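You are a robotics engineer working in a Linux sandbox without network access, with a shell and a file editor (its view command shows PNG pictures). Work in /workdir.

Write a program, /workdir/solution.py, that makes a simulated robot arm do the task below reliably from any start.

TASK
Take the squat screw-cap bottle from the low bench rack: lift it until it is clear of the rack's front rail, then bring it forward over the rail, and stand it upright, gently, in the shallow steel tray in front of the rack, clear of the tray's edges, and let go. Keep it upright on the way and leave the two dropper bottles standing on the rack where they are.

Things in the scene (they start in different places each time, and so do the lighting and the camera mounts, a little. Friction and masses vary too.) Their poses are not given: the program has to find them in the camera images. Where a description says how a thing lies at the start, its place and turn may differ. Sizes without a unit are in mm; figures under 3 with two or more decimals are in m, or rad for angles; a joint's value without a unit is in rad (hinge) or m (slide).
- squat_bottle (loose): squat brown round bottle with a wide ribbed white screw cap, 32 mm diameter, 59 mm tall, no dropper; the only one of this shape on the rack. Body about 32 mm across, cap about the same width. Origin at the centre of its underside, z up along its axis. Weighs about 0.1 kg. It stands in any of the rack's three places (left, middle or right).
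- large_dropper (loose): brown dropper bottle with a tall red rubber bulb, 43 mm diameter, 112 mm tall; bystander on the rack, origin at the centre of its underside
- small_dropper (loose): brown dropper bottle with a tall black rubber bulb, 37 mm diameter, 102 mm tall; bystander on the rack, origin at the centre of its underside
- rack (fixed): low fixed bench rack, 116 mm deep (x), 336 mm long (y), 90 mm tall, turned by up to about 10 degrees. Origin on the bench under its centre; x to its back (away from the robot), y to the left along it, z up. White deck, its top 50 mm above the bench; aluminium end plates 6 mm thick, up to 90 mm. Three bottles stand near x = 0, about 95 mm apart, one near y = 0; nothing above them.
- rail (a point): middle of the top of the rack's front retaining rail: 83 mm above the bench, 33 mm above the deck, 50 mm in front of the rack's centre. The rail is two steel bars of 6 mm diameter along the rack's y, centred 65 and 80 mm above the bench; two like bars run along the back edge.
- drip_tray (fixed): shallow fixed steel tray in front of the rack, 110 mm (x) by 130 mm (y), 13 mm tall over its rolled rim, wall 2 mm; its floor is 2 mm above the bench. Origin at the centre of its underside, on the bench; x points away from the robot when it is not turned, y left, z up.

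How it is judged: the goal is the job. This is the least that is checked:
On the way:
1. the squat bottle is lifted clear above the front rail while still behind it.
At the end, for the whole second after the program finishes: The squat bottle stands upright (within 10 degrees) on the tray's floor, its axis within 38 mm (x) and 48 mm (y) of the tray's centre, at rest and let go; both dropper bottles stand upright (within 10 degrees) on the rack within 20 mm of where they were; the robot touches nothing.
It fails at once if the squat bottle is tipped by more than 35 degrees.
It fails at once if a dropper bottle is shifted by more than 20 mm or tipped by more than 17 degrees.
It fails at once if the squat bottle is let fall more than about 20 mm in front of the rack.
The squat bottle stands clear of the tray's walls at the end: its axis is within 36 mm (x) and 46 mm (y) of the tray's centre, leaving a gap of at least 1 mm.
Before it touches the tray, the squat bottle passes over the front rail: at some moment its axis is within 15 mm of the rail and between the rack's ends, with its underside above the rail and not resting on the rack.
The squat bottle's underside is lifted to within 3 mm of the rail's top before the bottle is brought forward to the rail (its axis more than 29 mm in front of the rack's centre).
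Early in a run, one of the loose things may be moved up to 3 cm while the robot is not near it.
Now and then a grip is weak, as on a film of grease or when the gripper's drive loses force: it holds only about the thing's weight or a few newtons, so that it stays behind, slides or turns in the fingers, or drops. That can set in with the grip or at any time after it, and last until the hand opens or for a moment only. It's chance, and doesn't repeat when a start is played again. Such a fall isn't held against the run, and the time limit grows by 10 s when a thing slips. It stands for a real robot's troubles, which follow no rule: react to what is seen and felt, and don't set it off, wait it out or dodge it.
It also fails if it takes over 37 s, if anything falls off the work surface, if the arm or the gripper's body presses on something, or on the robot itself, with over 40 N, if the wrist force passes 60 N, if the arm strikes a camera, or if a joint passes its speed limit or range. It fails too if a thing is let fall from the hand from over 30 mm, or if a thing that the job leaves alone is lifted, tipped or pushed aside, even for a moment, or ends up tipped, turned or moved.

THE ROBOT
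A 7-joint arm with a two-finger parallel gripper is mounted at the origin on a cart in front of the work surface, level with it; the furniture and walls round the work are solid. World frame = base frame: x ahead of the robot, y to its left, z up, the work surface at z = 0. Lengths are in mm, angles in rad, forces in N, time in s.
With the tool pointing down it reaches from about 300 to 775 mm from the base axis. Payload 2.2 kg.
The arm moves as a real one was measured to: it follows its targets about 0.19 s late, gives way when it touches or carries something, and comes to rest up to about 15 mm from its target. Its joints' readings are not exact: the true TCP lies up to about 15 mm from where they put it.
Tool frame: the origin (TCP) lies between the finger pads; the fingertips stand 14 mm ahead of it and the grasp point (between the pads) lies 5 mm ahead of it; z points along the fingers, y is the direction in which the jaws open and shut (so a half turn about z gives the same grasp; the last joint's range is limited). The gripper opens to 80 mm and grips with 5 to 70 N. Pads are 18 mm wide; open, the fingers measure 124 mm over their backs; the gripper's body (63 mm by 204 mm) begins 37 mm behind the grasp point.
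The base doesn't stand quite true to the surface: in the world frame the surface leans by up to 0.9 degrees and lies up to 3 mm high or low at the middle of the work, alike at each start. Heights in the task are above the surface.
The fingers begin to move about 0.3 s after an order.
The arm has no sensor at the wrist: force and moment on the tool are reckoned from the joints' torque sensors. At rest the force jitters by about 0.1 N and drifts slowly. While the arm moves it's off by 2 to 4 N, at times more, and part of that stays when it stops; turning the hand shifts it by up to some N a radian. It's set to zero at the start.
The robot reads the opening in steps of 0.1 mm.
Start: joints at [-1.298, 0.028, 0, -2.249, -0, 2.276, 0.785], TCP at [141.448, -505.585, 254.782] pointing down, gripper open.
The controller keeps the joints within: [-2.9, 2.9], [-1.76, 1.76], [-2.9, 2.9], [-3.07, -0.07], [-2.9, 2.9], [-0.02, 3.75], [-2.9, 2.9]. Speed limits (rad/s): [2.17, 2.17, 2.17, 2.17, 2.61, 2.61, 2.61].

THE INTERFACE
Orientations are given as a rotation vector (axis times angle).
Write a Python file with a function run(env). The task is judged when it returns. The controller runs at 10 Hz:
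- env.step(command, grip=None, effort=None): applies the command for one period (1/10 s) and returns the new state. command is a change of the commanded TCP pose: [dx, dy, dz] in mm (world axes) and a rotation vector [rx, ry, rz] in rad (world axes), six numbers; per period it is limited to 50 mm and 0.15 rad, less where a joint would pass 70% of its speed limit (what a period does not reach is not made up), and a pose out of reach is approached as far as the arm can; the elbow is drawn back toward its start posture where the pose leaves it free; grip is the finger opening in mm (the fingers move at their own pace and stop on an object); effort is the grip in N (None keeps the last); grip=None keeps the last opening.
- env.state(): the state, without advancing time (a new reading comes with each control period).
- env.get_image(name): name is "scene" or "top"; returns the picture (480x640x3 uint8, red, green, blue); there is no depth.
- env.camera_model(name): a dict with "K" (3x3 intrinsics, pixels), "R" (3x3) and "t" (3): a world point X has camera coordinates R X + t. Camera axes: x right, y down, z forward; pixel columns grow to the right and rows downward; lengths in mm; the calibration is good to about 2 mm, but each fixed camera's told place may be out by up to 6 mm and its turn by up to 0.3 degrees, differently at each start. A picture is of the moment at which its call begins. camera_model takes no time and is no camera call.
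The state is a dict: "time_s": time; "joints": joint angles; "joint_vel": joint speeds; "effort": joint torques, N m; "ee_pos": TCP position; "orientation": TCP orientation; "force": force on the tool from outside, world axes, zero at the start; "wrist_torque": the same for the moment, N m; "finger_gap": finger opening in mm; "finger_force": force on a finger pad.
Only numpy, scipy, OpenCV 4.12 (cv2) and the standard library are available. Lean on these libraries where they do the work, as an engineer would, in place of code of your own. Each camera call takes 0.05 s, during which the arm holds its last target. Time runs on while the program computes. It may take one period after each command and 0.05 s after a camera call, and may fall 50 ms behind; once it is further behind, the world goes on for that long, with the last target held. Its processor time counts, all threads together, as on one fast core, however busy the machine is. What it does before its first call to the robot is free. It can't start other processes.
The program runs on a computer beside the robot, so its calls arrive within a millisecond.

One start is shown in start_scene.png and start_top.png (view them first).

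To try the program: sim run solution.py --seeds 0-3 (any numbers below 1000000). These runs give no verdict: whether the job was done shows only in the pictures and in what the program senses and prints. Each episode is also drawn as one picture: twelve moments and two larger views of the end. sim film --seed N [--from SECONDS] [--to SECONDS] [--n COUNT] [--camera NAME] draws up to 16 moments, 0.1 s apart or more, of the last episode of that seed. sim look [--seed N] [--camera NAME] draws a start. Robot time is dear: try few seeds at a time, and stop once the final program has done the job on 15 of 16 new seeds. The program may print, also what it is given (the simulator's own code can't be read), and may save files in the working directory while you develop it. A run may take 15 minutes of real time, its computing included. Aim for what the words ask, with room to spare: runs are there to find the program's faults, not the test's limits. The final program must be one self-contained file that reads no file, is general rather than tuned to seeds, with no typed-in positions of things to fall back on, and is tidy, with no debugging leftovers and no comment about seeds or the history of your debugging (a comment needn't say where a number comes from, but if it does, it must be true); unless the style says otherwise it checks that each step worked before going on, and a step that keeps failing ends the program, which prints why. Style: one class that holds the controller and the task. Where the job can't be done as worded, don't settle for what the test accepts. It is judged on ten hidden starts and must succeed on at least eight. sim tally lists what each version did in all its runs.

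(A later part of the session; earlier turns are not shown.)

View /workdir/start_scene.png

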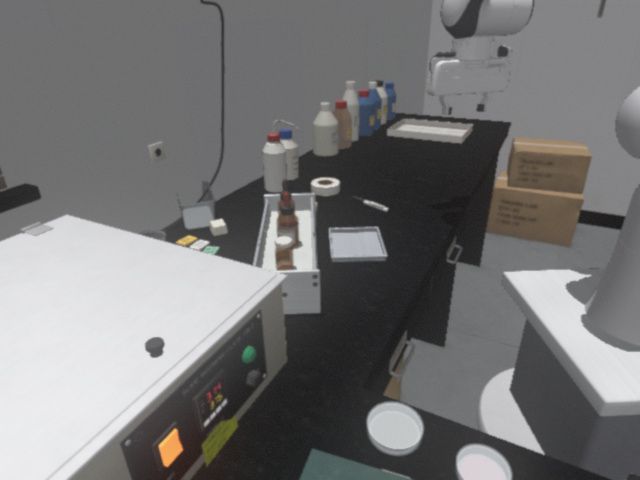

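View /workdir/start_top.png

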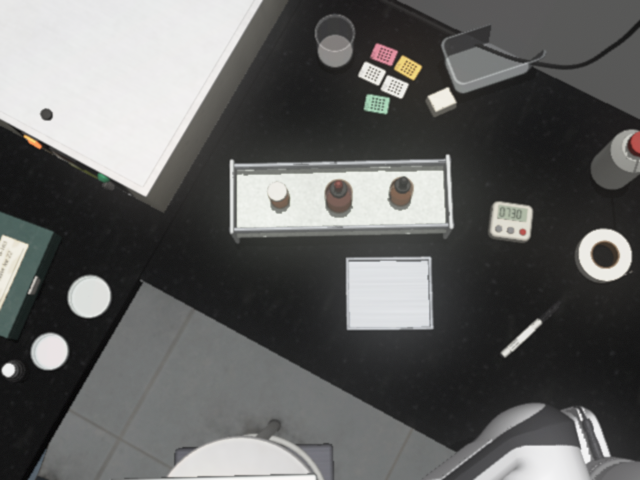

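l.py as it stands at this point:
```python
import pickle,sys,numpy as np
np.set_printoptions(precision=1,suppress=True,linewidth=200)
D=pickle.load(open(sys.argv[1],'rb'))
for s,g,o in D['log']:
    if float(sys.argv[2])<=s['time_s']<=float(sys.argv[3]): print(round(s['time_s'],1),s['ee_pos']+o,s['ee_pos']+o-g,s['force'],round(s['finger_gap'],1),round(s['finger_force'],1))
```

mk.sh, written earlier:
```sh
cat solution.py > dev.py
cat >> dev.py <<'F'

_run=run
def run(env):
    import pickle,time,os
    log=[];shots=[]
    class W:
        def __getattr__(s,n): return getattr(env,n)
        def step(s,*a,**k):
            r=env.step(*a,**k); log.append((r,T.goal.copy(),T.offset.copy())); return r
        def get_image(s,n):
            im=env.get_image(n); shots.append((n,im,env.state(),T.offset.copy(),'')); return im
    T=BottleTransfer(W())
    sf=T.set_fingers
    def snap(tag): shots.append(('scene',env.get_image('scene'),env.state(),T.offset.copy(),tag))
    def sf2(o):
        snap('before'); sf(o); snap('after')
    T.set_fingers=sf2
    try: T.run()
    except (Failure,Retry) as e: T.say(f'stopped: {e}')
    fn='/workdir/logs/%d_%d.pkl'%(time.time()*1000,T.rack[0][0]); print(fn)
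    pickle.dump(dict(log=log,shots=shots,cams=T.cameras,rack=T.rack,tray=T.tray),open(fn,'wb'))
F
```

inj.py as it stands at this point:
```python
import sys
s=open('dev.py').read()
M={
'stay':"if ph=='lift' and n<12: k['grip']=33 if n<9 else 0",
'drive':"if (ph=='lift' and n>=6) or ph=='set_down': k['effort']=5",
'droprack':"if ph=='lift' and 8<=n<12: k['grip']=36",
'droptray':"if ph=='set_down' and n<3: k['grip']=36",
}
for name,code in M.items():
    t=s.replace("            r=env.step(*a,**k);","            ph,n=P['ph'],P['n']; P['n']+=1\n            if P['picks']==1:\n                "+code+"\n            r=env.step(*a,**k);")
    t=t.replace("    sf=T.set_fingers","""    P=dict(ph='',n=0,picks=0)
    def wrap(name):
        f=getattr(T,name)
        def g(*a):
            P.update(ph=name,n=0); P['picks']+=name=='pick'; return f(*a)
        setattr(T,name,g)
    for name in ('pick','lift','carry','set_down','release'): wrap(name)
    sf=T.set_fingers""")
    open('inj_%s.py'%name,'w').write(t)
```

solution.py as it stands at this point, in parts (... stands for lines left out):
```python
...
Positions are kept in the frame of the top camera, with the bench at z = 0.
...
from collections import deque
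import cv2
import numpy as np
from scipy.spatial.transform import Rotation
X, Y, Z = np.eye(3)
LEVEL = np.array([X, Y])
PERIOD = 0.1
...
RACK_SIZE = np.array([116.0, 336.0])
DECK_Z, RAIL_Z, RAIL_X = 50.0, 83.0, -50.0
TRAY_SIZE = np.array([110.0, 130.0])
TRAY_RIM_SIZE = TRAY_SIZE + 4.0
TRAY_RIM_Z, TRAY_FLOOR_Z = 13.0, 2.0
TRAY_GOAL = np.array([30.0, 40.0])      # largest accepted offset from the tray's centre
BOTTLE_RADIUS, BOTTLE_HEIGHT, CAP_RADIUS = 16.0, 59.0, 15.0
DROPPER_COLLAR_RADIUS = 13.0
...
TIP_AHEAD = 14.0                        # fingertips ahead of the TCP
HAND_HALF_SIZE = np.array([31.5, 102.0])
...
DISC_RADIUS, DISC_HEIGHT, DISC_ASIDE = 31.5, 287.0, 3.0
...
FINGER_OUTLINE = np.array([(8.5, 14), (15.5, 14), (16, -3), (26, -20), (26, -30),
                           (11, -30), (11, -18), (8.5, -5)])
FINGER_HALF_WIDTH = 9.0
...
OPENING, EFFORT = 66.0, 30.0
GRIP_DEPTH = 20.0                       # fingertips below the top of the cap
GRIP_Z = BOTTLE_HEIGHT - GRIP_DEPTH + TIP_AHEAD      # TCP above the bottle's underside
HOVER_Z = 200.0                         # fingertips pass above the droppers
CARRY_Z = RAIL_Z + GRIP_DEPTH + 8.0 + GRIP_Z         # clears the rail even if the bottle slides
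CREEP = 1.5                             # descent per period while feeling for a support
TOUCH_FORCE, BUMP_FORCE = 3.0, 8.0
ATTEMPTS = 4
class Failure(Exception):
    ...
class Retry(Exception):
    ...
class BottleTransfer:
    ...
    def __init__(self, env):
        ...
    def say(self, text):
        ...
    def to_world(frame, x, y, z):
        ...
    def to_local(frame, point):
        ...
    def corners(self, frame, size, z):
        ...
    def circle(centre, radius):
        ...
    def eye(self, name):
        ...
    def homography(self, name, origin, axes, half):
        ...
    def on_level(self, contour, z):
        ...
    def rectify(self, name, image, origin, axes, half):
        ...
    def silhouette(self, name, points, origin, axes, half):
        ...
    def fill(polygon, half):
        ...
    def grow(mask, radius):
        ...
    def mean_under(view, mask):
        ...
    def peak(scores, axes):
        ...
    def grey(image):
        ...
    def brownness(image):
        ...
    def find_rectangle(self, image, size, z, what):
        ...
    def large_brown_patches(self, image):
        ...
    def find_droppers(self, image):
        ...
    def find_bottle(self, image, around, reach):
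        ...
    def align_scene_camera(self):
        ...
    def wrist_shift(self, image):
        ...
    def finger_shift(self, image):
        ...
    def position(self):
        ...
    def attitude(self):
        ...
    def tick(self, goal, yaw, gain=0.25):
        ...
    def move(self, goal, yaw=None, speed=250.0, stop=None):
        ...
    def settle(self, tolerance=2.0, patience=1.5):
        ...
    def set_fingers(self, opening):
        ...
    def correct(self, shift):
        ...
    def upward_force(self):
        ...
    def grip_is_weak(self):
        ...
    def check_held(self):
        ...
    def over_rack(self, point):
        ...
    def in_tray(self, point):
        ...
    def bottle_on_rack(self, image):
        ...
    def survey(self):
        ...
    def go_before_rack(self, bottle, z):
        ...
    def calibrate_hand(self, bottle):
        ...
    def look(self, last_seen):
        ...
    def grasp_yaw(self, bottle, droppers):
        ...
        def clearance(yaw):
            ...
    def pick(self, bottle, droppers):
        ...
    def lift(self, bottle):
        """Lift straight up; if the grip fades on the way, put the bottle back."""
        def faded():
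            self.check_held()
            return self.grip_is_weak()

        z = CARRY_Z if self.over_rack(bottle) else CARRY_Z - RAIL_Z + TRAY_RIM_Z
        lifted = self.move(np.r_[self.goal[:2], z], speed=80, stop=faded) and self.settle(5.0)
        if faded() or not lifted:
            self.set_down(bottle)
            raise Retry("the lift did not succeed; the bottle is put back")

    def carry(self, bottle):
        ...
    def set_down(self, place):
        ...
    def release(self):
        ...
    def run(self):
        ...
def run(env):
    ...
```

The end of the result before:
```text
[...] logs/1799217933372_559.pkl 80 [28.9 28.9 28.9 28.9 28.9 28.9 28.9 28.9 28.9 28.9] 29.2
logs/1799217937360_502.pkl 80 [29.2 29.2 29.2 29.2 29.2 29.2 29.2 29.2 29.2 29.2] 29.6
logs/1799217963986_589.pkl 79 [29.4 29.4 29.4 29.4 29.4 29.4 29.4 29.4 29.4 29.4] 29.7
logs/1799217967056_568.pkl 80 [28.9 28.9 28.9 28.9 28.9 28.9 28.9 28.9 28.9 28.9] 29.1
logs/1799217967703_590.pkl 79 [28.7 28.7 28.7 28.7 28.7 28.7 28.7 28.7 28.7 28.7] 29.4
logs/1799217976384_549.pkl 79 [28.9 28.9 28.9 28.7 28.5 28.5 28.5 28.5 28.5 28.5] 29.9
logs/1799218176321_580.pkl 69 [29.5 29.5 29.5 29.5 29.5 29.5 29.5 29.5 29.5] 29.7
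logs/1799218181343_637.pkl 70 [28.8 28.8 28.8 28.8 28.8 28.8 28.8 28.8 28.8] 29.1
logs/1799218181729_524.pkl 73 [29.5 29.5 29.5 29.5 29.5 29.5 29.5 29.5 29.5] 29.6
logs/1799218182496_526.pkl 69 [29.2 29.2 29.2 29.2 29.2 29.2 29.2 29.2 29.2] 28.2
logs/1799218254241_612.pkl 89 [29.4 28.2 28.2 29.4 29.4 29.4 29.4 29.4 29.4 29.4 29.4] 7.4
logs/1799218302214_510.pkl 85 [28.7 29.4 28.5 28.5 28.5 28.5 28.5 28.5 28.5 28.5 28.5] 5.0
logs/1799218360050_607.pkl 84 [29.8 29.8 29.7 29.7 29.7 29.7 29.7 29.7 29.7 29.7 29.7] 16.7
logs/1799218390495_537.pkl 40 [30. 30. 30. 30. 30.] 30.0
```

```bash
cd /workdir; python3 - <<'E'
s=open('solution.py').read()
def rep(a,b,n=1):
    global s
    assert s.count(a)==n,(a,s.count(a))
    s=s.replace(a,b)
rep('''        if faded() or not lifted:
''','''        if faded() or not lifted:
            self.goal = np.r_[self.goal[:2], self.position()[2]]
''')
open('solution.py','w').write(s)
E
sh mk.sh; python3 inj.py; sim run inj_drive.py --seeds 14; cat solution.py
```

```text
seed 14: ran (45.05 s)
  peaks (forces smoothed over 0.04 s; joint_speed as a share of its limit): {'wrist_N': 5.23, 'joint_speed': 0.55}
  printed:
      2.9 s  hand seen [-6.9  7.1 -9. ] from its reported place
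      4.4 s  bottle at [507. -71.  50.]
     10.3 s  gripped 28.7 mm with 29 N
     12.8 s  set down -0.4 mm from the expected height, support felt
     13.8 s  the lift did not succeed; the bottle is put back
     16.4 s  bottle at [504. -70.  50.]
     22.4 s  gripped 28.7 mm with 29 N
     23.2 s  set down -0.9 mm from the expected height, support felt
     24.1 s  the lift did not succeed; the bottle is put back
     26.8 s  bottle at [508. -69.  50.]
     32.8 s  gripped 28.4 mm with 29 N
     39.3 s  set down -2.6 mm from the expected height, support felt
     43.7 s  done: the bottle stands [4. 2.] from the tray's centre; 2 droppers seen on the rack
    /workdir/logs/1799218487527_510.pkl
seed 14 drawn, picture: /workdir/pics/film_37_14.png
1 run
"""Move the squat bottle from the rack, over its front rail, into the tray.

Positions are kept in the frame of the top camera, with the bench at z = 0.
The scene camera is tied to that frame by the tray, and the arm by looking at
its wrist (top camera) and its fingers (scene camera). Units: mm, rad, N, s.
"""
from collections import deque

import cv2
import numpy as np
from scipy.spatial.transform import Rotation

X, Y, Z = np.eye(3)
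LEVEL = np.array([X, Y])
PERIOD = 0.1

# The things.
RACK_SIZE = np.array([116.0, 336.0])
DECK_Z, RAIL_Z, RAIL_X = 50.0, 83.0, -50.0
TRAY_SIZE = np.array([110.0, 130.0])
TRAY_RIM_SIZE = TRAY_SIZE + 4.0
TRAY_RIM_Z, TRAY_FLOOR_Z = 13.0, 2.0
TRAY_GOAL = np.array([30.0, 40.0])      # largest accepted offset from the tray's centre
BOTTLE_RADIUS, BOTTLE_HEIGHT, CAP_RADIUS = 16.0, 59.0, 15.0
DROPPER_COLLAR_RADIUS = 13.0

# The hand.
TIP_AHEAD = 14.0                        # fingertips ahead of the TCP
HAND_HALF_SIZE = np.array([31.5, 102.0])
# The dark disc on top of the wrist: radius, height above the TCP, offset to the right.
DISC_RADIUS, DISC_HEIGHT, DISC_ASIDE = 31.5, 287.0, 3.0
# Bright part of a finger from the side: (outward from the pad's face, ahead of the TCP).
FINGER_OUTLINE = np.array([(8.5, 14), (15.5, 14), (16, -3), (26, -20), (26, -30),
                           (11, -30), (11, -18), (8.5, -5)])
FINGER_HALF_WIDTH = 9.0

# The plan.
OPENING, EFFORT = 66.0, 30.0
GRIP_DEPTH = 20.0                       # fingertips below the top of the cap
GRIP_Z = BOTTLE_HEIGHT - GRIP_DEPTH + TIP_AHEAD      # TCP above the bottle's underside
HOVER_Z = 200.0                         # fingertips pass above the droppers
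CARRY_Z = RAIL_Z + GRIP_DEPTH + 8.0 + GRIP_Z         # clears the rail even if the bottle slides
CREEP = 1.5                             # descent per period while feeling for a support
TOUCH_FORCE, BUMP_FORCE = 3.0, 8.0
ATTEMPTS = 4


class Failure(Exception):
    """The job cannot go on."""


class Retry(Exception):
    """A step went wrong, but the job can be taken up again after a new look."""


class BottleTransfer:
    """The arm's controller, the perception and the task."""

    def __init__(self, env):
        self.env = env
        self.cameras = {name: {k: np.array(env.camera_model(name)[k], float) for k in "KRt"}
                        for name in ("top", "scene")}
        self.state = env.state()
        self.offset = np.zeros(3)       # true TCP minus reported TCP
        self.home = self.position()
        heading = self.attitude().apply(X)
        self.home_yaw = np.arctan2(heading[1], heading[0])
        self.goal, self.yaw = self.home.copy(), self.home_yaw
        self.sent_position, self.sent_attitude = self.position(), self.attitude()
        self.recent = deque([(self.sent_position, self.sent_attitude)] * 3, maxlen=3)
        self.trim = np.zeros(6)         # integral action against friction and sag
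        self.opening = None
        self.held_gap = None
        self.rack = self.tray = None    # (centre, yaw)
        self.empty_scene = None

    def say(self, text):
        print(f"{self.state['time_s']:5.1f} s  {text}")

    # ---------------------------------------------------------------- geometry

    @staticmethod
    def to_world(frame, x, y, z):
        centre, yaw = frame
        return centre + Rotation.from_rotvec(yaw * Z).apply([x, y, z])

    @staticmethod
    def to_local(frame, point):
        centre, yaw = frame
        return Rotation.from_rotvec(-yaw * Z).apply(point - centre)

    def corners(self, frame, size, z):
        return [self.to_world(frame, i * size[0] / 2, j * size[1] / 2, z)
                for i in (-1, 1) for j in (-1, 1)]

    @staticmethod
    def circle(centre, radius):
        angle = np.linspace(0, 2 * np.pi, 48, endpoint=False)
        return centre + radius * np.c_[np.cos(angle), np.sin(angle), 0 * angle]

    def eye(self, name):
        return -self.cameras[name]["R"].T @ self.cameras[name]["t"]

    def homography(self, name, origin, axes, half):
        """Map from a 1 mm grid on a plane, with `origin` at (half, half), to the picture."""
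        K, R, t = (self.cameras[name][k] for k in "KRt")
        return K @ np.c_[R @ axes.T, R @ (origin - half * axes.sum(axis=0)) + t]

    def on_level(self, contour, z):
        """A contour of the top picture, laid on the level plane at height z."""
        return cv2.perspectiveTransform(np.float32(contour),
                                        np.linalg.inv(self.homography("top", z * Z, LEVEL, 0)))

    def rectify(self, name, image, origin, axes, half):
        return cv2.warpPerspective(image.astype(np.float32),
                                   self.homography(name, origin, axes, half),
                                   (2 * half + 1, 2 * half + 1),
                                   flags=cv2.INTER_LINEAR | cv2.WARP_INVERSE_MAP)

    def silhouette(self, name, points, origin, axes, half):
        """Mask of a convex body as it would appear in the rectified picture."""
        K, R, t = (self.cameras[name][k] for k in "KRt")
        grid = (np.array(points) @ R.T + t) @ K.T @ np.linalg.inv(
            self.homography(name, origin, axes, half)).T
        return self.fill(cv2.convexHull(np.float32(grid[:, :2] / grid[:, 2:]))[:, 0] - half, half)

    @staticmethod
    def fill(polygon, half):
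        """Mask of a polygon given in mm about the middle of the grid."""
        size, fine = 2 * half + 1, 5
        mask = np.zeros((size * fine, size * fine), np.uint8)
        cv2.fillPoly(mask, [np.int32(np.round((polygon + half + 0.5) * fine - 0.5))], 255)
        return cv2.resize(mask, (size, size), interpolation=cv2.INTER_AREA) > 127

    @staticmethod
    def grow(mask, radius):
        disc = cv2.getStructuringElement(cv2.MORPH_ELLIPSE, (2 * radius + 1, 2 * radius + 1))
        return cv2.dilate(np.uint8(mask), disc) > 0

    @staticmethod
    def mean_under(view, mask):
        """Mean of the view under the mask, for each shift of the mask."""
        return cv2.matchTemplate(view, np.float32(mask / mask.sum()), cv2.TM_CCORR)

    @staticmethod
    def peak(scores, axes):
        """Best score and the shift in space that it belongs to."""
        _, best, _, place = cv2.minMaxLoc(scores)
        return best, (np.array(place) - len(scores) // 2) @ axes

    # -------------------------------------------------------------- perception

    @staticmethod
    def grey(image):
        return cv2.cvtColor(image, cv2.COLOR_RGB2GRAY).astype(np.float32)

    @staticmethod
    def brownness(image):
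        red, blue = np.float32(image[..., 0]), np.float32(image[..., 2])
        return np.clip(((red - blue) / (red + 25) - 0.10) / 0.15, 0, 1)

    def find_rectangle(self, image, size, z, what):
        """Pose of the bright rectangle of this size, at height z, in the top picture."""
        grey, found = self.grey(image), []
        for level in (65, 80, 100, 125):
            mask = cv2.morphologyEx(np.uint8(grey > level), cv2.MORPH_CLOSE, np.ones((3, 3)))
            mask = cv2.morphologyEx(mask, cv2.MORPH_OPEN, np.ones((3, 3)))
            for contour in cv2.findContours(mask, cv2.RETR_LIST, cv2.CHAIN_APPROX_SIMPLE)[0]:
                outline = self.on_level(contour, z)
                if cv2.contourArea(outline) < 0.8 * size.prod():
                    continue
                centre, sides, angle = cv2.minAreaRect(outline)
                if sides[0] > sides[1]:
                    sides, angle = sides[::-1], angle - 90
                found.append((np.abs(sides - size).sum(), np.array([*centre, 0.0]),
                              np.radians((angle + 90) % 180 - 90)))
        misfit, centre, yaw = min(found, key=lambda f: f[0], default=(np.inf, None, None))
        if misfit > 0.08 * size.sum():
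            raise Failure(f"the {what} is not in the top picture")
        return centre, yaw

    def large_brown_patches(self, image):
        """Outlines of the brown patches that are too large for the upright squat bottle."""
        mask = cv2.morphologyEx(np.uint8(self.brownness(image) > 0.5), cv2.MORPH_CLOSE, np.ones((3, 3)))
        contours = cv2.findContours(mask, cv2.RETR_EXTERNAL, cv2.CHAIN_APPROX_SIMPLE)[0]
        hulls = [cv2.convexHull(contour) for contour in contours]
        return [hull for hull in hulls if cv2.contourArea(self.on_level(hull, RAIL_Z)) > 750]

    def find_droppers(self, image):
        """Places of the dropper bottles on the rack."""
        places = [np.array([*cv2.minEnclosingCircle(self.on_level(hull, RAIL_Z))[0], DECK_Z])
                  for hull in self.large_brown_patches(image)]
        return [place for place in places if self.over_rack(place)]

    def find_bottle(self, image, around, reach):
        """Underside of the upright squat bottle near `around`, at that height, or None.

        From above it is a pale disc with a brown crescent on the camera's side.
        """
        brown = self.brownness(image)
        not_cap = np.maximum(brown, np.clip((110 - self.grey(image)) / 30, 0, 1))
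        for hull in self.large_brown_patches(image):
            cv2.fillConvexPoly(brown, hull, 0.0)
            cv2.fillConvexPoly(not_cap, hull, 1.0)
        base, half = np.array(around, float), 48
        for span in (reach, 8):
            top = base + BOTTLE_HEIGHT * Z
            plane = (top, LEVEL, half)
            cap = self.silhouette("top", self.circle(top, CAP_RADIUS), *plane)
            body = self.silhouette("top", np.r_[self.circle(base, BOTTLE_RADIUS),
                                                self.circle(top, CAP_RADIUS)], *plane)
            brown_view = self.rectify("top", brown, top, LEVEL, half + span)
            not_cap_view = self.rectify("top", not_cap, top, LEVEL, half + span)
            score, shift = self.peak(self.mean_under(brown_view, body & ~cap)
                                     - self.mean_under(brown_view, self.grow(body, 5) & ~body)
                                     - 2 * self.mean_under(not_cap_view, cap), LEVEL)
            base += shift
        return base if score > 0.2 else None

    def align_scene_camera(self):
        """Shift the scene camera's model until it sees the tray where the top camera does."""
        centre, axes, half, reach = self.tray[0], np.array([X, Z]), 110, 25
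        tray = self.silhouette("scene", self.corners(self.tray, TRAY_SIZE, 0)
                               + self.corners(self.tray, TRAY_RIM_SIZE, TRAY_RIM_Z - 1),
                               centre, axes, half)
        view = self.rectify("scene", self.empty_scene, centre, axes, half + reach)
        view = np.clip((view - np.percentile(view, 30) - 15) / 50, 0, 1).astype(np.float32)
        score, shift = self.peak(self.mean_under(view, tray & self.grow(~tray, 4))
                                 - self.mean_under(view, self.grow(tray, 4) & ~tray), axes)
        if score < 0.25:
            raise Failure("the tray is not in the scene picture")
        self.cameras["scene"]["t"] += self.cameras["scene"]["R"] @ shift

    def wrist_shift(self, image):
        """How far the wrist's dark disc is from where it is expected, or None."""
        centre = self.position() - self.attitude().apply(DISC_HEIGHT * Z) - DISC_ASIDE * Y
        half, reach = 40, 30
        radius = np.hypot(*np.mgrid[-half:half + 1, -half:half + 1]) - DISC_RADIUS
        view = self.rectify("top", np.clip(self.grey(image), 60, 180), centre, LEVEL, half + reach)
        score, shift = self.peak(self.mean_under(view, (radius > 0) & (radius < 3))
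                                 - self.mean_under(view, (radius < 0) & (radius > -3)), LEVEL)
        return shift if score > 15 else None

    def finger_shift(self, image):
        """How far the fingers are, in their own plane, from where they are expected, or None."""
        side, *axes = self.attitude().as_matrix().T
        axes, half, reach = np.array(axes), 75, 35
        origin = self.position() + FINGER_HALF_WIDTH * side * np.sign(
            side @ (self.eye("scene") - self.position()))
        outline = FINGER_OUTLINE + (self.state["finger_gap"] / 2, 0)
        fingers = self.fill(outline, half) | self.fill(outline * (-1, 1), half)
        beside = self.grow(fingers, 4) & ~fingers
        beside[:half + int(outline[:, 1].min()) + 2] = False
        before, now = (self.rectify("scene", picture, origin, axes, half + reach)
                       for picture in (self.empty_scene, self.grey(image)))
        bench = np.percentile(before, 30)
        contrast = np.percentile(now, 85) - bench
        view = np.clip((now - bench) / contrast * 2.5 - 0.6, 0, 1) - 0.5
        view = np.float32(np.where(before < bench + 30, view, 0))
        score, shift = self.peak(self.mean_under(view, fingers) - self.mean_under(view, beside), axes)
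        return shift if score > 0.3 else None

    # -------------------------------------------------------------- controller

    def position(self):
        return np.array(self.state["ee_pos"]) + self.offset

    def attitude(self):
        return Rotation.from_rotvec(self.state["orientation"])

    def tick(self, goal, yaw, gain=0.25):
        """Follow the goal, tool down, for one period; the trim allows for the arm's lag."""
        self.goal, self.yaw = np.array(goal, float), yaw
        position = self.goal - self.offset
        attitude = Rotation.from_euler("xz", [np.pi, yaw])
        target = position + self.trim[:3]
        target_attitude = Rotation.from_rotvec(self.trim[3:]) * attitude
        command = np.r_[target - self.sent_position,
                        (target_attitude * self.sent_attitude.inv()).as_rotvec()]
        self.state = self.env.step(command, grip=self.opening, effort=EFFORT)
        self.sent_position, self.sent_attitude = target, target_attitude
        self.recent.append((position, attitude))
        due_position, due_attitude = self.recent[0]
        error = np.r_[np.clip(due_position - self.state["ee_pos"], -5, 5),
                      np.clip((due_attitude * self.attitude().inv()).as_rotvec(), -0.015, 0.015)]
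        limit = np.repeat([15.0, 0.05], 3)
        self.trim = np.clip(self.trim + gain * error, -limit, limit)

    def move(self, goal, yaw=None, speed=250.0, stop=None):
        """Go smoothly in a straight line. Returns False if `stop` cut the move short."""
        start, start_yaw = self.goal, self.yaw
        turn = 0.0 if yaw is None else yaw - start_yaw
        distance = np.linalg.norm(goal - start)
        duration = max(1.5 * distance / speed, np.sqrt(distance / 120), 1.2 * abs(turn), PERIOD)
        steps = int(np.ceil(duration / PERIOD))
        for u in np.arange(1, steps + 1) / steps:
            share = u * u * (3 - 2 * u)
            self.tick(start + share * (goal - start), start_yaw + share * turn)
            if stop and stop():
                return False
        return True

    def settle(self, tolerance=2.0, patience=1.5):
        """Hold the goal until the arm rests on it. Returns whether it got near enough."""
        for _ in range(round(patience / PERIOD)):
            before = self.position()
            self.tick(self.goal, self.yaw)
            if (np.linalg.norm(self.position() - self.goal) < tolerance
                    and np.linalg.norm(self.position() - before) < tolerance / 2):
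                break
        return np.linalg.norm(self.position() - self.goal) < tolerance + 3

    def set_fingers(self, opening):
        """Order an opening and wait until the fingers have stopped."""
        self.opening = opening
        for step in range(20):
            before = self.state["finger_gap"]
            self.tick(self.goal, self.yaw, gain=0.0)
            if step >= 4 and abs(self.state["finger_gap"] - before) < 0.3:
                return

    def correct(self, shift):
        """Take a seen shift of the hand into account, without moving it."""
        self.offset = self.offset + shift
        self.goal = self.goal + shift

    def upward_force(self):
        return self.state["force"][2]

    def grip_is_weak(self):
        return self.state["finger_force"] < EFFORT / 2

    def check_held(self):
        if self.state["finger_gap"] < self.held_gap - 8:
            raise Retry("the bottle slipped out of the fingers")

    # -------------------------------------------------------------------- task

    def over_rack(self, point):
        return np.all(np.abs(self.to_local(self.rack, point)[:2]) < RACK_SIZE / 2)

    def in_tray(self, point):
        return np.all(np.abs(self.to_local(self.tray, point)[:2]) < TRAY_GOAL)

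    def bottle_on_rack(self, image):
        bottle = self.find_bottle(image, self.to_world(self.rack, 0, 0, DECK_Z), 160)
        return bottle if bottle is not None and self.over_rack(bottle) else None

    def survey(self):
        """Find the rack, the tray and the bottle while the arm is out of the way."""
        top = self.env.get_image("top")
        self.empty_scene = self.grey(self.env.get_image("scene"))
        self.rack = self.find_rectangle(top, RACK_SIZE + 3, RAIL_Z, "rack")
        self.tray = self.find_rectangle(top, TRAY_RIM_SIZE, TRAY_RIM_Z, "tray")
        self.align_scene_camera()
        bottle = self.bottle_on_rack(top)
        if bottle is None:
            raise Failure("the squat bottle is not seen on the rack")
        return bottle

    def go_before_rack(self, bottle, z):
        """Go where the hand has bare bench behind it and does not hide the bottle."""
        along = min(self.to_local(self.rack, bottle)[1] - 55,
                    self.to_local(self.rack, self.tray[0])[1])
        self.move(self.to_world(self.rack, -190, along, z), self.rack[1] - np.pi / 2, speed=320)

    def calibrate_hand(self, bottle):
        """Show the hand to both cameras: the wrist gives its y, the fingers its x and z."""
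        self.opening = OPENING
        self.go_before_rack(bottle, 110)
        for _ in range(3):
            self.settle()
            shift = self.wrist_shift(self.env.get_image("top"))
            if shift is not None:
                self.correct(shift[1] * Y)
                shift = self.finger_shift(self.env.get_image("scene"))
            if shift is not None:
                self.correct(shift)
                self.say(f"hand seen {self.offset.round(1)} from its reported place")
                return
            self.move(self.goal + (5, -20, -10))
        raise Failure("the hand is not seen in the pictures")

    def look(self, last_seen):
        """Clear the top camera's view; return the standing bottle and the droppers."""
        if self.goal[2] < HOVER_Z:
            self.move(np.r_[self.goal[:2], HOVER_Z])
        if last_seen is not None and self.over_rack(last_seen):
            self.go_before_rack(last_seen, HOVER_Z)
            self.settle(tolerance=10.0)
            image = self.env.get_image("top")
            bottle = self.bottle_on_rack(image)
            if bottle is not None:
                return bottle, self.find_droppers(image)
        self.move(self.home, self.home_yaw, speed=320)
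        for _ in range(3):
            self.settle(tolerance=10.0)
            image = self.env.get_image("top")
            bottle = self.bottle_on_rack(image)
            if bottle is None:
                bottle = self.find_bottle(image, self.to_world(self.tray, 0, 0, TRAY_FLOOR_Z), 220)
            if bottle is not None:
                return bottle, self.find_droppers(image)
        raise Failure("the squat bottle is not seen standing upright; it may have fallen over")

    def grasp_yaw(self, bottle, droppers):
        """On the rack: jaws across it, turned as needed to keep the hand from the droppers."""
        if not self.over_rack(bottle):
            return self.rack[1]

        def clearance(yaw):
            beyond = [np.abs(self.to_local((bottle, yaw), d)[:2]) - HAND_HALF_SIZE for d in droppers]
            return min([15.0] + [np.linalg.norm(np.maximum(b, 0)) - DROPPER_COLLAR_RADIUS
                                 for b in beyond])

        turns = np.radians(sorted(range(-30, 31, 5), key=abs))
        return max(self.rack[1] - np.pi / 2 + turns, key=clearance)

    def pick(self, bottle, droppers):
        """Come down on the bottle and grip it by its cap and shoulder."""
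        self.move(np.r_[bottle[:2], HOVER_Z], self.grasp_yaw(bottle, droppers))
        self.settle()
        shift = self.wrist_shift(self.env.get_image("top"))
        if shift is not None and abs(shift[1]) < 10:
            self.correct(shift[1] * Y)
        else:
            self.say("wrist not seen above the bottle; keeping the earlier calibration")

        free = self.upward_force()
        for z, speed in ((BOTTLE_HEIGHT + TIP_AHEAD + 12, 130), (GRIP_Z, 60)):
            if not self.move(bottle + z * Z, speed=speed,
                             stop=lambda: self.upward_force() - free > BUMP_FORCE):
                self.goal = self.position() + 5 * Z
                raise Retry("the hand met something on its way down")
        if not self.settle():
            raise Retry("the hand does not reach the bottle")

        self.set_fingers(0.0)
        if self.grip_is_weak():
            self.say("the grip is weak; gripping again")
            self.set_fingers(2 * BOTTLE_RADIUS + 12)
            self.set_fingers(0.0)
        self.held_gap = self.state["finger_gap"]
        if abs(self.held_gap - 2 * CAP_RADIUS) > 5 or self.grip_is_weak():
            raise Retry("no firm grip on the bottle")
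        self.say(f"gripped {self.held_gap:.1f} mm with {self.state['finger_force']:.0f} N")

    def lift(self, bottle):
        """Lift straight up; if the grip fades on the way, put the bottle back."""
        def faded():
            self.check_held()
            return self.grip_is_weak()

        z = CARRY_Z if self.over_rack(bottle) else CARRY_Z - RAIL_Z + TRAY_RIM_Z
        lifted = self.move(np.r_[self.goal[:2], z], speed=80, stop=faded) and self.settle(5.0)
        if faded() or not lifted:
            self.goal = np.r_[self.goal[:2], self.position()[2]]
            self.set_down(bottle)
            raise Retry("the lift did not succeed; the bottle is put back")

    def carry(self, bottle):
        """Go forward over the rail, turning the hand's long side parallel to the rack."""
        z = self.goal[2]
        if self.over_rack(bottle):
            along = self.to_local(self.rack, bottle)[1]
            self.move(self.to_world(self.rack, RAIL_X - 45, along, z),
                      (self.yaw + self.rack[1]) / 2, speed=200, stop=self.check_held)
            z -= 30
        self.move(self.to_world(self.tray, 0, 0, z), self.rack[1], stop=self.check_held)

    def set_down(self, place):
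        """Lower the bottle until its support is felt, and let go.

        The slow part begins high enough for a bottle that has slid down in the fingers, and
        ends a little too low, where a bottle in a weak grip is down without having been felt.
        """
        expected = place[2] + GRIP_Z
        self.move(np.r_[place[:2], min(self.goal[2], expected + GRIP_DEPTH + 6)],
                  stop=self.check_held)
        forces, felt = deque([self.upward_force()], maxlen=12), False
        while not felt and self.position()[2] > expected - 8 and self.goal[2] > expected - 18:
            before = self.position()[2]
            self.tick(self.goal - CREEP * Z, self.yaw, gain=0.0)
            self.check_held()
            forces.append(self.upward_force())
            felt = (len(forces) > 5 and forces[-1] - np.median(forces) > TOUCH_FORCE
                    and before - self.position()[2] < CREEP / 2)
        self.say(f"set down {self.position()[2] - expected:+.1f} mm from the expected height, "
                 f"support {'felt' if felt else 'not felt'}")
        self.goal = self.goal + 3 * Z
        self.release()

    def release(self):
        if self.opening != OPENING:
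            self.set_fingers(OPENING)
        if self.state["finger_gap"] < OPENING - 10:
            raise Failure("the fingers do not open")

    def run(self):
        bottle = self.survey()
        self.calibrate_hand(bottle)
        bottle, droppers = self.look(bottle)
        for _ in range(ATTEMPTS):
            self.say(f"bottle at {bottle.round()}")
            try:
                self.pick(bottle, droppers)
                self.lift(bottle)
                self.carry(bottle)
                self.set_down(self.to_world(self.tray, 0, 0, TRAY_FLOOR_Z))
            except Retry as trouble:
                self.say(trouble)
                self.release()
            bottle, droppers = self.look(bottle if self.over_rack(self.goal) else None)
            if self.in_tray(bottle):
                self.say(f"done: the bottle stands {self.to_local(self.tray, bottle)[:2].round()} "
                         f"from the tray's centre; {len(droppers)} droppers seen on the rack")
                return
        raise Failure(f"the bottle is not in the tray after {ATTEMPTS} attempts")


def run(env):
    task = BottleTransfer(env)
    try:
        task.run()
    except Failure as reason:
        task.say(f"stopped: {reason}")
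```

```bash
cd /workdir; python3 l.py logs/1799218487527_510.pkl 10.8 13; echo; python3 l.py logs/1799218487527_510.pkl 21 24.2
```

```text
10.8 [509.9 -71.9 102.8] [  2.4  -0.8 -16. ] [-1.2  0.6 -1.5] 28.7 29.2
10.9 [511.3 -72.1 104.5] [  3.9  -1.1 -21.4] [-0.3  1.1 -1.4] 28.7 29.2
11.0 [513.1 -72.5 108.7] [  5.6  -1.4 -24.8] [ 0.2  1.1 -2.1] 28.7 29.2
11.1 [513.9 -72.9 115.5] [  6.4  -1.8 -25.5] [-0.4  0.4 -3.1] 29.4 5.0
11.2 [513.8 -73.1 124.2] [ 6.4 -2.1  8.6] [-1.2  0.4 -2. ] 29.4 5.0
11.3 [514.1 -73.  128. ] [ 6.6 -1.9 14. ] [ 1.   0.1 -1.3] 29.4 5.0
11.4 [510.9 -72.1 124. ] [ 3.4 -1.  11.4] [ 0.   0.8 -2.3] 29.4 5.0
11.5 [507.9 -71.3 119.4] [ 0.5 -0.2  8.4] [-0.2  0.4 -1.7] 29.4 5.0
11.6 [506.7 -71.  116.5] [-0.8  0.1  7. ] [ 0.3  0.3 -1.3] 29.4 5.0
11.7 [506.  -70.9 114.8] [-1.5  0.2  6.8] [ 0.6  0.4 -1.7] 29.4 5.0
11.8 [505.6 -70.8 113.8] [-1.9  0.3  7.2] [ 0.1 -0.1 -1.9] 29.4 5.0
11.9 [505.2 -70.7 112.8] [-2.3  0.3  7.7] [ 0.2  0.1 -2. ] 29.4 5.0
12.0 [504.8 -70.7 111.7] [-2.7  0.4  8.1] [ 0.1  0.3 -2.4] 29.4 5.0
12.1 [504.6 -70.6 110.4] [-2.9  0.5  8.3] [ 0.   0.5 -2.3] 29.4 5.0
12.2 [504.5 -70.5 108.9] [-2.9  0.5  8.4] [-0.1  0.4 -2.4] 29.4 5.0
12.3 [504.5 -70.5 107.4] [-3.   0.6  8.3] [ 0.1  0.3 -2. ] 29.4 5.0
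12.4 [504.4 -70.5 105.8] [-3.   0.6  8.2] [-0.2  0.2 -1.7] 29.4 5.0
12.5 [504.4 -70.5 104.2] [-3.1  0.6  8.2] [ 0.3  0.7 -1.8] 29.4 5.0
12.6 [504.4 -70.5 102.7] [-3.1  0.6  8.2] [-0.5  0.6  1.3] 29.4 5.1
12.7 [504.8 -70.5 102.7] [-2.7  0.6  9.7] [0.1 0.6 0.2] 29.4 5.0
12.8 [505.  -70.5 102.6] [-2.5  0.5 11.1] [-0.3  1.1  1.2] 29.4 5.0
12.9 [505.3 -70.6 102.6] [-2.1  0.5  8.1] [-0.9  1.3  2. ] 28.7 29.8

21.0 [502.6 -68.9 109.7] [-1.9  1.1  6.7] [-0.   0.8 -0. ] 66.0 0.0
21.1 [503.5 -69.1 105.5] [-1.   1.   2.5] [0.4 0.6 0.5] 66.0 0.0
21.2 [504.4 -69.3 103. ] [-0.1  0.8  0. ] [-0.   0.7  0.1] 66.0 0.0
21.3 [505.3 -69.6 102.2] [ 0.8  0.4 -0.8] [0.1 1.  0.3] 66.0 0.0
21.4 [506.  -69.9 102.2] [ 1.5  0.1 -0.8] [-0.  1. -0.] 66.0 0.0
21.6 [506.3 -70.2 102.5] [ 1.8 -0.1 -0.5] [0.2 0.7 0.3] 66.0 0.0
21.6 [506.3 -70.3 102.5] [ 1.8 -0.2 -0.5] [0.4 1.  0.1] 66.0 0.0
21.8 [506.3 -70.3 102.5] [ 1.8 -0.3 -0.5] [0.6 1.  0.2] 66.0 0.0
21.9 [506.3 -70.3 102.5] [ 1.8 -0.3 -0.5] [0.4 0.8 0.4] 59.8 0.0
21.9 [506.3 -70.4 102.5] [ 1.8 -0.3 -0.5] [0.4 0.8 0.4] 50.3 0.0
22.1 [506.3 -70.4 102.5] [ 1.8 -0.3 -0.5] [0.3 0.9 0.2] 40.3 0.0
22.1 [506.3 -70.4 102.5] [ 1.8 -0.3 -0.5] [0.4 0.8 0.2] 30.4 0.1
22.2 [506.3 -70.5 102.5] [ 1.8 -0.4 -0.5] [0.1 0.7 0. ] 28.7 29.4
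22.4 [506.3 -70.5 102.5] [ 1.8 -0.4 -0.5] [ 0.2  0.7 -0. ] 28.7 29.3
22.5 [506.6 -70.5 102.7] [ 2.1 -0.5 -1.5] [-0.2  0.8  1. ] 28.9 8.1
22.6 [506.6 -70.5 102.7] [ 2.1 -0.5  0. ] [-0.1  0.9  0.7] 28.9 7.8
22.7 [506.6 -70.5 102.7] [ 2.1 -0.5  1.5] [0.1 1.  1. ] 28.9 7.8
22.8 [506.6 -70.5 102.7] [ 2.1 -0.5  3. ] [-0.   0.9  1.2] 28.9 7.8
22.9 [506.6 -70.5 102.6] [ 2.1 -0.5  4.4] [0.  1.1 1.8] 28.9 7.8
23.0 [506.5 -70.6 102.2] [ 2.  -0.5  5.6] [-0.2  0.9  1.8] 28.9 7.8
23.1 [506.6 -70.6 102.1] [ 2.1 -0.5  6.9] [-0.7  0.8  4.2] 28.4 30.0
23.2 [506.7 -70.6 102.1] [ 2.2 -0.5  8.4] [-0.9  0.8  4.9] 28.4 30.0
23.4 [507.  -70.7 102.1] [ 2.5 -0.6  5.4] [-0.9  0.8  5.3] 28.4 30.0
23.4 [507.  -70.7 102.1] [ 2.5 -0.6  5.4] [-0.8  0.9  5.3] 28.4 30.0
23.6 [507.  -70.7 102.1] [ 2.5 -0.6  5.4] [-0.8  0.9  5.2] 28.4 30.0
23.6 [506.8 -70.6 101.2] [ 2.3 -0.5  4.5] [0.3 0.6 0.7] 34.6 0.0
23.8 [506.4 -70.5  99.1] [ 1.9 -0.5  2.4] [ 0.3  0.2 -0. ] 44.1 0.0
23.9 [506.  -70.5  97.5] [ 1.5 -0.5  0.8] [-0.3  0.2  0.1] 54.0 0.0
23.9 [505.9 -70.6  96.8] [ 1.4 -0.5  0.1] [-0.6 -0.1  0.1] 63.4 0.0
24.1 [505.9 -70.6  96.7] [ 1.4 -0.5  0. ] [-0.1 -0.1  0.2] 65.7 0.0
24.1 [505.9 -70.6  96.7] [ 1.4 -0.5  0. ] [-0.4  0.   0.2] 66.0 0.0
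```

```bash
cd /workdir; python3 - <<'E'
s=open('solution.py').read()
def rep(a,b,n=1):
    global s
    assert s.count(a)==n,(a,s.count(a))
    s=s.replace(a,b)
a=s.index("    def pick(self"); b=s.index("    def carry(self")
s=s[:a]+'''    def approach(self, bottle, droppers):
        """Come down from above until the open fingers are either side of the bottle."""
        self.move(np.r_[bottle[:2], HOVER_Z], self.grasp_yaw(bottle, droppers))
        self.settle()
        shift = self.wrist_shift(self.env.get_image("top"))
        if shift is not None and abs(shift[1]) < 10:
            self.correct(shift[1] * Y)
        else:
            self.say("wrist not seen above the bottle; keeping the earlier calibration")
        free = self.upward_force()
        for z, speed in ((BOTTLE_HEIGHT + TIP_AHEAD + 12, 130), (GRIP_Z, 60)):
            if not self.move(bottle + z * Z, speed=speed,
                             stop=lambda: self.upward_force() - free > BUMP_FORCE):
                self.goal = self.position() + 5 * Z
                raise Retry("the hand met something on its way down")

    def pick(self, bottle):
        """Grip the bottle by its cap and shoulder and lift it; renew a weak grip on the spot."""
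        for _ in range(ATTEMPTS):
            self.move(bottle + GRIP_Z * Z, speed=60)
            if not self.settle():
                raise Retry("the hand does not reach the bottle")
            self.set_fingers(0.0)
            self.held_gap = self.state["finger_gap"]
            self.say(f"gripped {self.held_gap:.1f} mm with {self.state['finger_force']:.0f} N")
            if abs(self.held_gap - 2 * CAP_RADIUS) > 5:
                raise Retry("the fingers did not close on the bottle")
            if self.grip_is_weak():
                self.release()
            elif self.lift(bottle):
                return
        raise Failure("no firm grip on the bottle")

    def lift(self, bottle):
        """Lift straight up. If the grip fades, put the bottle back and return False."""
        def faded():
            self.check_held()
            return self.grip_is_weak()

        z = CARRY_Z if self.over_rack(bottle) else CARRY_Z - RAIL_Z + TRAY_RIM_Z
        lifted = self.move(np.r_[self.goal[:2], z], speed=80, stop=faded) and self.settle(5.0)
        if lifted and not faded():
            return True
        self.say("the lift did not succeed; putting the bottle back")
        self.goal = np.r_[self.goal[:2], self.position()[2]]
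        self.set_down(bottle)
        return False

'''+s[b:]
rep("        self.goal = self.goal + 3 * Z\n","        self.goal = np.r_[self.goal[:2], self.position()[2] - CREEP]\n")
rep("""                self.pick(bottle, droppers)
                self.lift(bottle)
""","""                self.approach(bottle, droppers)
                self.pick(bottle)
""")
rep("""            bottle, droppers = self.look(bottle if self.over_rack(self.goal) else None)
            if self.in_tray(bottle):
                self.say(f"done: the bottle stands {self.to_local(self.tray, bottle)[:2].round()} "
                         f"from the tray's centre; {len(droppers)} droppers seen on the rack")
""","""            before = droppers
            bottle, droppers = self.look(bottle if self.over_rack(self.goal) else None)
            if not all(any(np.linalg.norm(d - b) < 8 for d in droppers) for b in before):
                self.say("warning: a dropper bottle is not seen where it was")
            if self.in_tray(bottle):
                self.say(f"done: the bottle stands {self.to_local(self.tray, bottle)[:2].round()} "
                         "from the tray's centre")
""")
rep('''        mask = cv2.morphologyEx(np.uint8(self.brownness(image) > 0.5), cv2.MORPH_CLOSE, np.ones((3, 3)))
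''','''        mask = np.uint8(self.brownness(image) > 0.5)
        mask = cv2.morphologyEx(mask, cv2.MORPH_CLOSE, np.ones((3, 3)))
''')
rep('''        """Follow the goal, tool down, for one period; the trim allows for the arm's lag."""''','''        """Follow the goal, tool down, for one period.

        The arm lags by two periods, so the trim integrates its error against the goal of then.
        """''')
open('solution.py','w').write(s)
E
python3 - <<'E'
import pickle,glob,numpy as np,cv2
ims=[pickle.load(open(f,'rb'))['top'][0] for f in glob.glob('/workdir/d/*.pkl')]+[[x for x in pickle.load(open(f,'rb'))['shots'] if x[0]=='top'][1][1] for f in glob.glob('/workdir/logs/*.pkl')]+[pickle.load(open(f,'rb'))[1]['top'][0] for f in glob.glob('/workdir/e/*.pkl')]
o=[]
for im in ims:
    c=im[130:260,220:450].astype(float); r=(c[...,0]-c[...,2])/(c[...,0]+25); g=c.mean(2)
    o.append(np.percentile(r[g>115],[50,90]))
o=np.array(o); print(np.sort(o[:,0]).round(2),np.sort(o[:,1]).round(2))
E
sh mk.sh; sed -i "s/P\['picks'\]+=name=='pick'/P['picks']+=name=='lift'/" inj.py; python3 inj.py; sim run inj_drive.py --seeds 17
```

```text
[-0.01 -0.01  0.    0.    0.01  0.01  0.01  0.01  0.01  0.01  0.01  0.01
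  0.01  0.02  0.02  0.02  0.02  0.02  0.02  0.02  0.02  0.02  0.03  0.03
  0.03  0.03  0.03  0.03  0.03  0.04  0.04  0.04  0.04  0.06  0.07] [0.02 0.03 0.03 0.03 0.04 0.04 0.04 0.04 0.04 0.04 0.04 0.04 0.04 0.04
 0.04 0.04 0.04 0.04 0.04 0.05 0.05 0.05 0.05 0.05 0.05 0.06 0.06 0.06
 0.06 0.06 0.07 0.07 0.07 0.07 0.08]
seed 17: ran (28.5 s, 0.05 s of it while the program computed)
  peaks (forces smoothed over 0.04 s; joint_speed as a share of its limit): {'wrist_N': 3.38, 'joint_speed': 0.45}
  printed:
      3.4 s  hand seen [-10.    8.5  -6. ] from its reported place
      5.1 s  bottle at [ 623. -322.   50.]
     10.9 s  gripped 28.7 mm with 30 N
     11.7 s  the lift did not succeed; putting the bottle back
     13.5 s  set down +0.6 mm from the expected height, support felt
     15.9 s  gripped 28.5 mm with 29 N
     22.5 s  set down +0.6 mm from the expected height, support felt
     27.1 s  done: the bottle stands [-5.  2.] from the tray's centre
    /workdir/logs/1799218581470_624.pkl
seed 17 drawn, picture: /workdir/pics/film_38_17.png
1 run
```

```bash
cd /workdir; sim run solution.py --seeds 100-107
```

```text
seed 100: ran (23.55 s)
  peaks (forces smoothed over 0.04 s; joint_speed as a share of its limit): {'wrist_N': 3.3, 'joint_speed': 0.54}
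  printed:
      3.8 s  hand seen [-6.9 -4.9 -7. ] from its reported place
      5.2 s  bottle at [ 655. -128.   50.]
     11.1 s  gripped 30.0 mm with 30 N
     17.6 s  set down -2.4 mm from the expected height, support felt
     22.2 s  done: the bottle stands [-2.  1.] from the tray's centre
seed 101: ran (23.15 s)
  peaks (forces smoothed over 0.04 s; joint_speed as a share of its limit): {'wrist_N': 2.71, 'joint_speed': 0.46}
  printed:
      3.3 s  hand seen [-4.   5.9 -6. ] from its reported place
      5.0 s  bottle at [ 596. -313.   50.]
     10.8 s  gripped 29.7 mm with 30 N
     17.4 s  set down -1.2 mm from the expected height, support felt
     21.8 s  done: the bottle stands [-4.  0.] from the tray's centre
seed 102: ran (1.4 s)
  peaks (forces smoothed over 0.04 s; joint_speed as a share of its limit): {'wrist_N': 0.06, 'joint_speed': 0.0}
  printed:
      0.0 s  stopped: the rack is not in the top picture
seed 103: ran (22.35 s)
  peaks (forces smoothed over 0.04 s; joint_speed as a share of its limit): {'wrist_N': 2.75, 'joint_speed': 0.48}
  printed:
      2.9 s  hand seen [-3.  12.6 -9. ] from its reported place
      4.5 s  bottle at [ 566. -190.   50.]
     10.3 s  gripped 28.7 mm with 29 N
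     16.7 s  set down -1.8 mm from the expected height, support felt
     21.0 s  done: the bottle stands [2. 8.] from the tray's centre
seed 104: ran (22.75 s)
  peaks (forces smoothed over 0.04 s; joint_speed as a share of its limit): {'wrist_N': 4.14, 'joint_speed': 0.52}
  printed:
      3.0 s  hand seen [-11.9   4.5  -7. ] from its reported place
      4.6 s  bottle at [ 574. -129.   50.]
     10.5 s  gripped 29.8 mm with 30 N
     17.1 s  set down -2.7 mm from the expected height, support felt
     21.4 s  done: the bottle stands [1. 6.] from the tray's centre
seed 105: ran (27.35 s)
  peaks (forces smoothed over 0.04 s; joint_speed as a share of its limit): {'wrist_N': 3.61, 'joint_speed': 0.45}
  printed:
      2.9 s  hand seen [  1.   10.9 -10. ] from its reported place
      4.5 s  bottle at [ 589. -231.   50.]
     10.3 s  gripped 28.8 mm with 30 N
     10.4 s  the lift did not succeed; putting the bottle back
     11.5 s  set down -9.3 mm from the expected height, support not felt
     14.8 s  gripped 29.1 mm with 29 N
     21.4 s  set down -0.7 mm from the expected height, support felt
     26.0 s  done: the bottle stands [0. 6.] from the tray's centre
seed 106: ran (23.45 s)
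  peaks (forces smoothed over 0.04 s; joint_speed as a share of its limit): {'wrist_N': 2.48, 'joint_speed': 0.48}
  printed:
      3.5 s  hand seen [-8.  0. -6.] from its reported place
      5.2 s  bottle at [ 647. -176.   50.]
     11.2 s  gripped 29.7 mm with 30 N
     17.7 s  set down -2.0 mm from the expected height, support felt
     22.1 s  done: the bottle stands [5. 3.] from the tray's centre
seed 107: ran (22.15 s)
  peaks (forces smoothed over 0.04 s; joint_speed as a share of its limit): {'wrist_N': 3.04, 'joint_speed': 0.53}
  printed:
      2.9 s  hand seen [-4.  -1.3 -7. ] from its reported place
      4.2 s  bottle at [ 522. -128.   50.]
     10.1 s  gripped 29.8 mm with 30 N
     16.6 s  set down -2.8 mm from the expected height, support felt
     20.8 s  done: the bottle stands [3. 1.] from the tray's centre
seed 100 drawn, picture: /workdir/pics/film_46_100.png
seed 101 drawn, picture: /workdir/pics/film_46_101.png
seed 103 drawn, picture: /workdir/pics/film_46_103.png
seed 104 drawn, picture: /workdir/pics/film_46_104.png
seed 105 drawn, picture: /workdir/pics/film_46_105.png
seed 106 drawn, picture: /workdir/pics/film_46_106.png
seed 107 drawn, picture: /workdir/pics/film_46_107.png
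8 run
```

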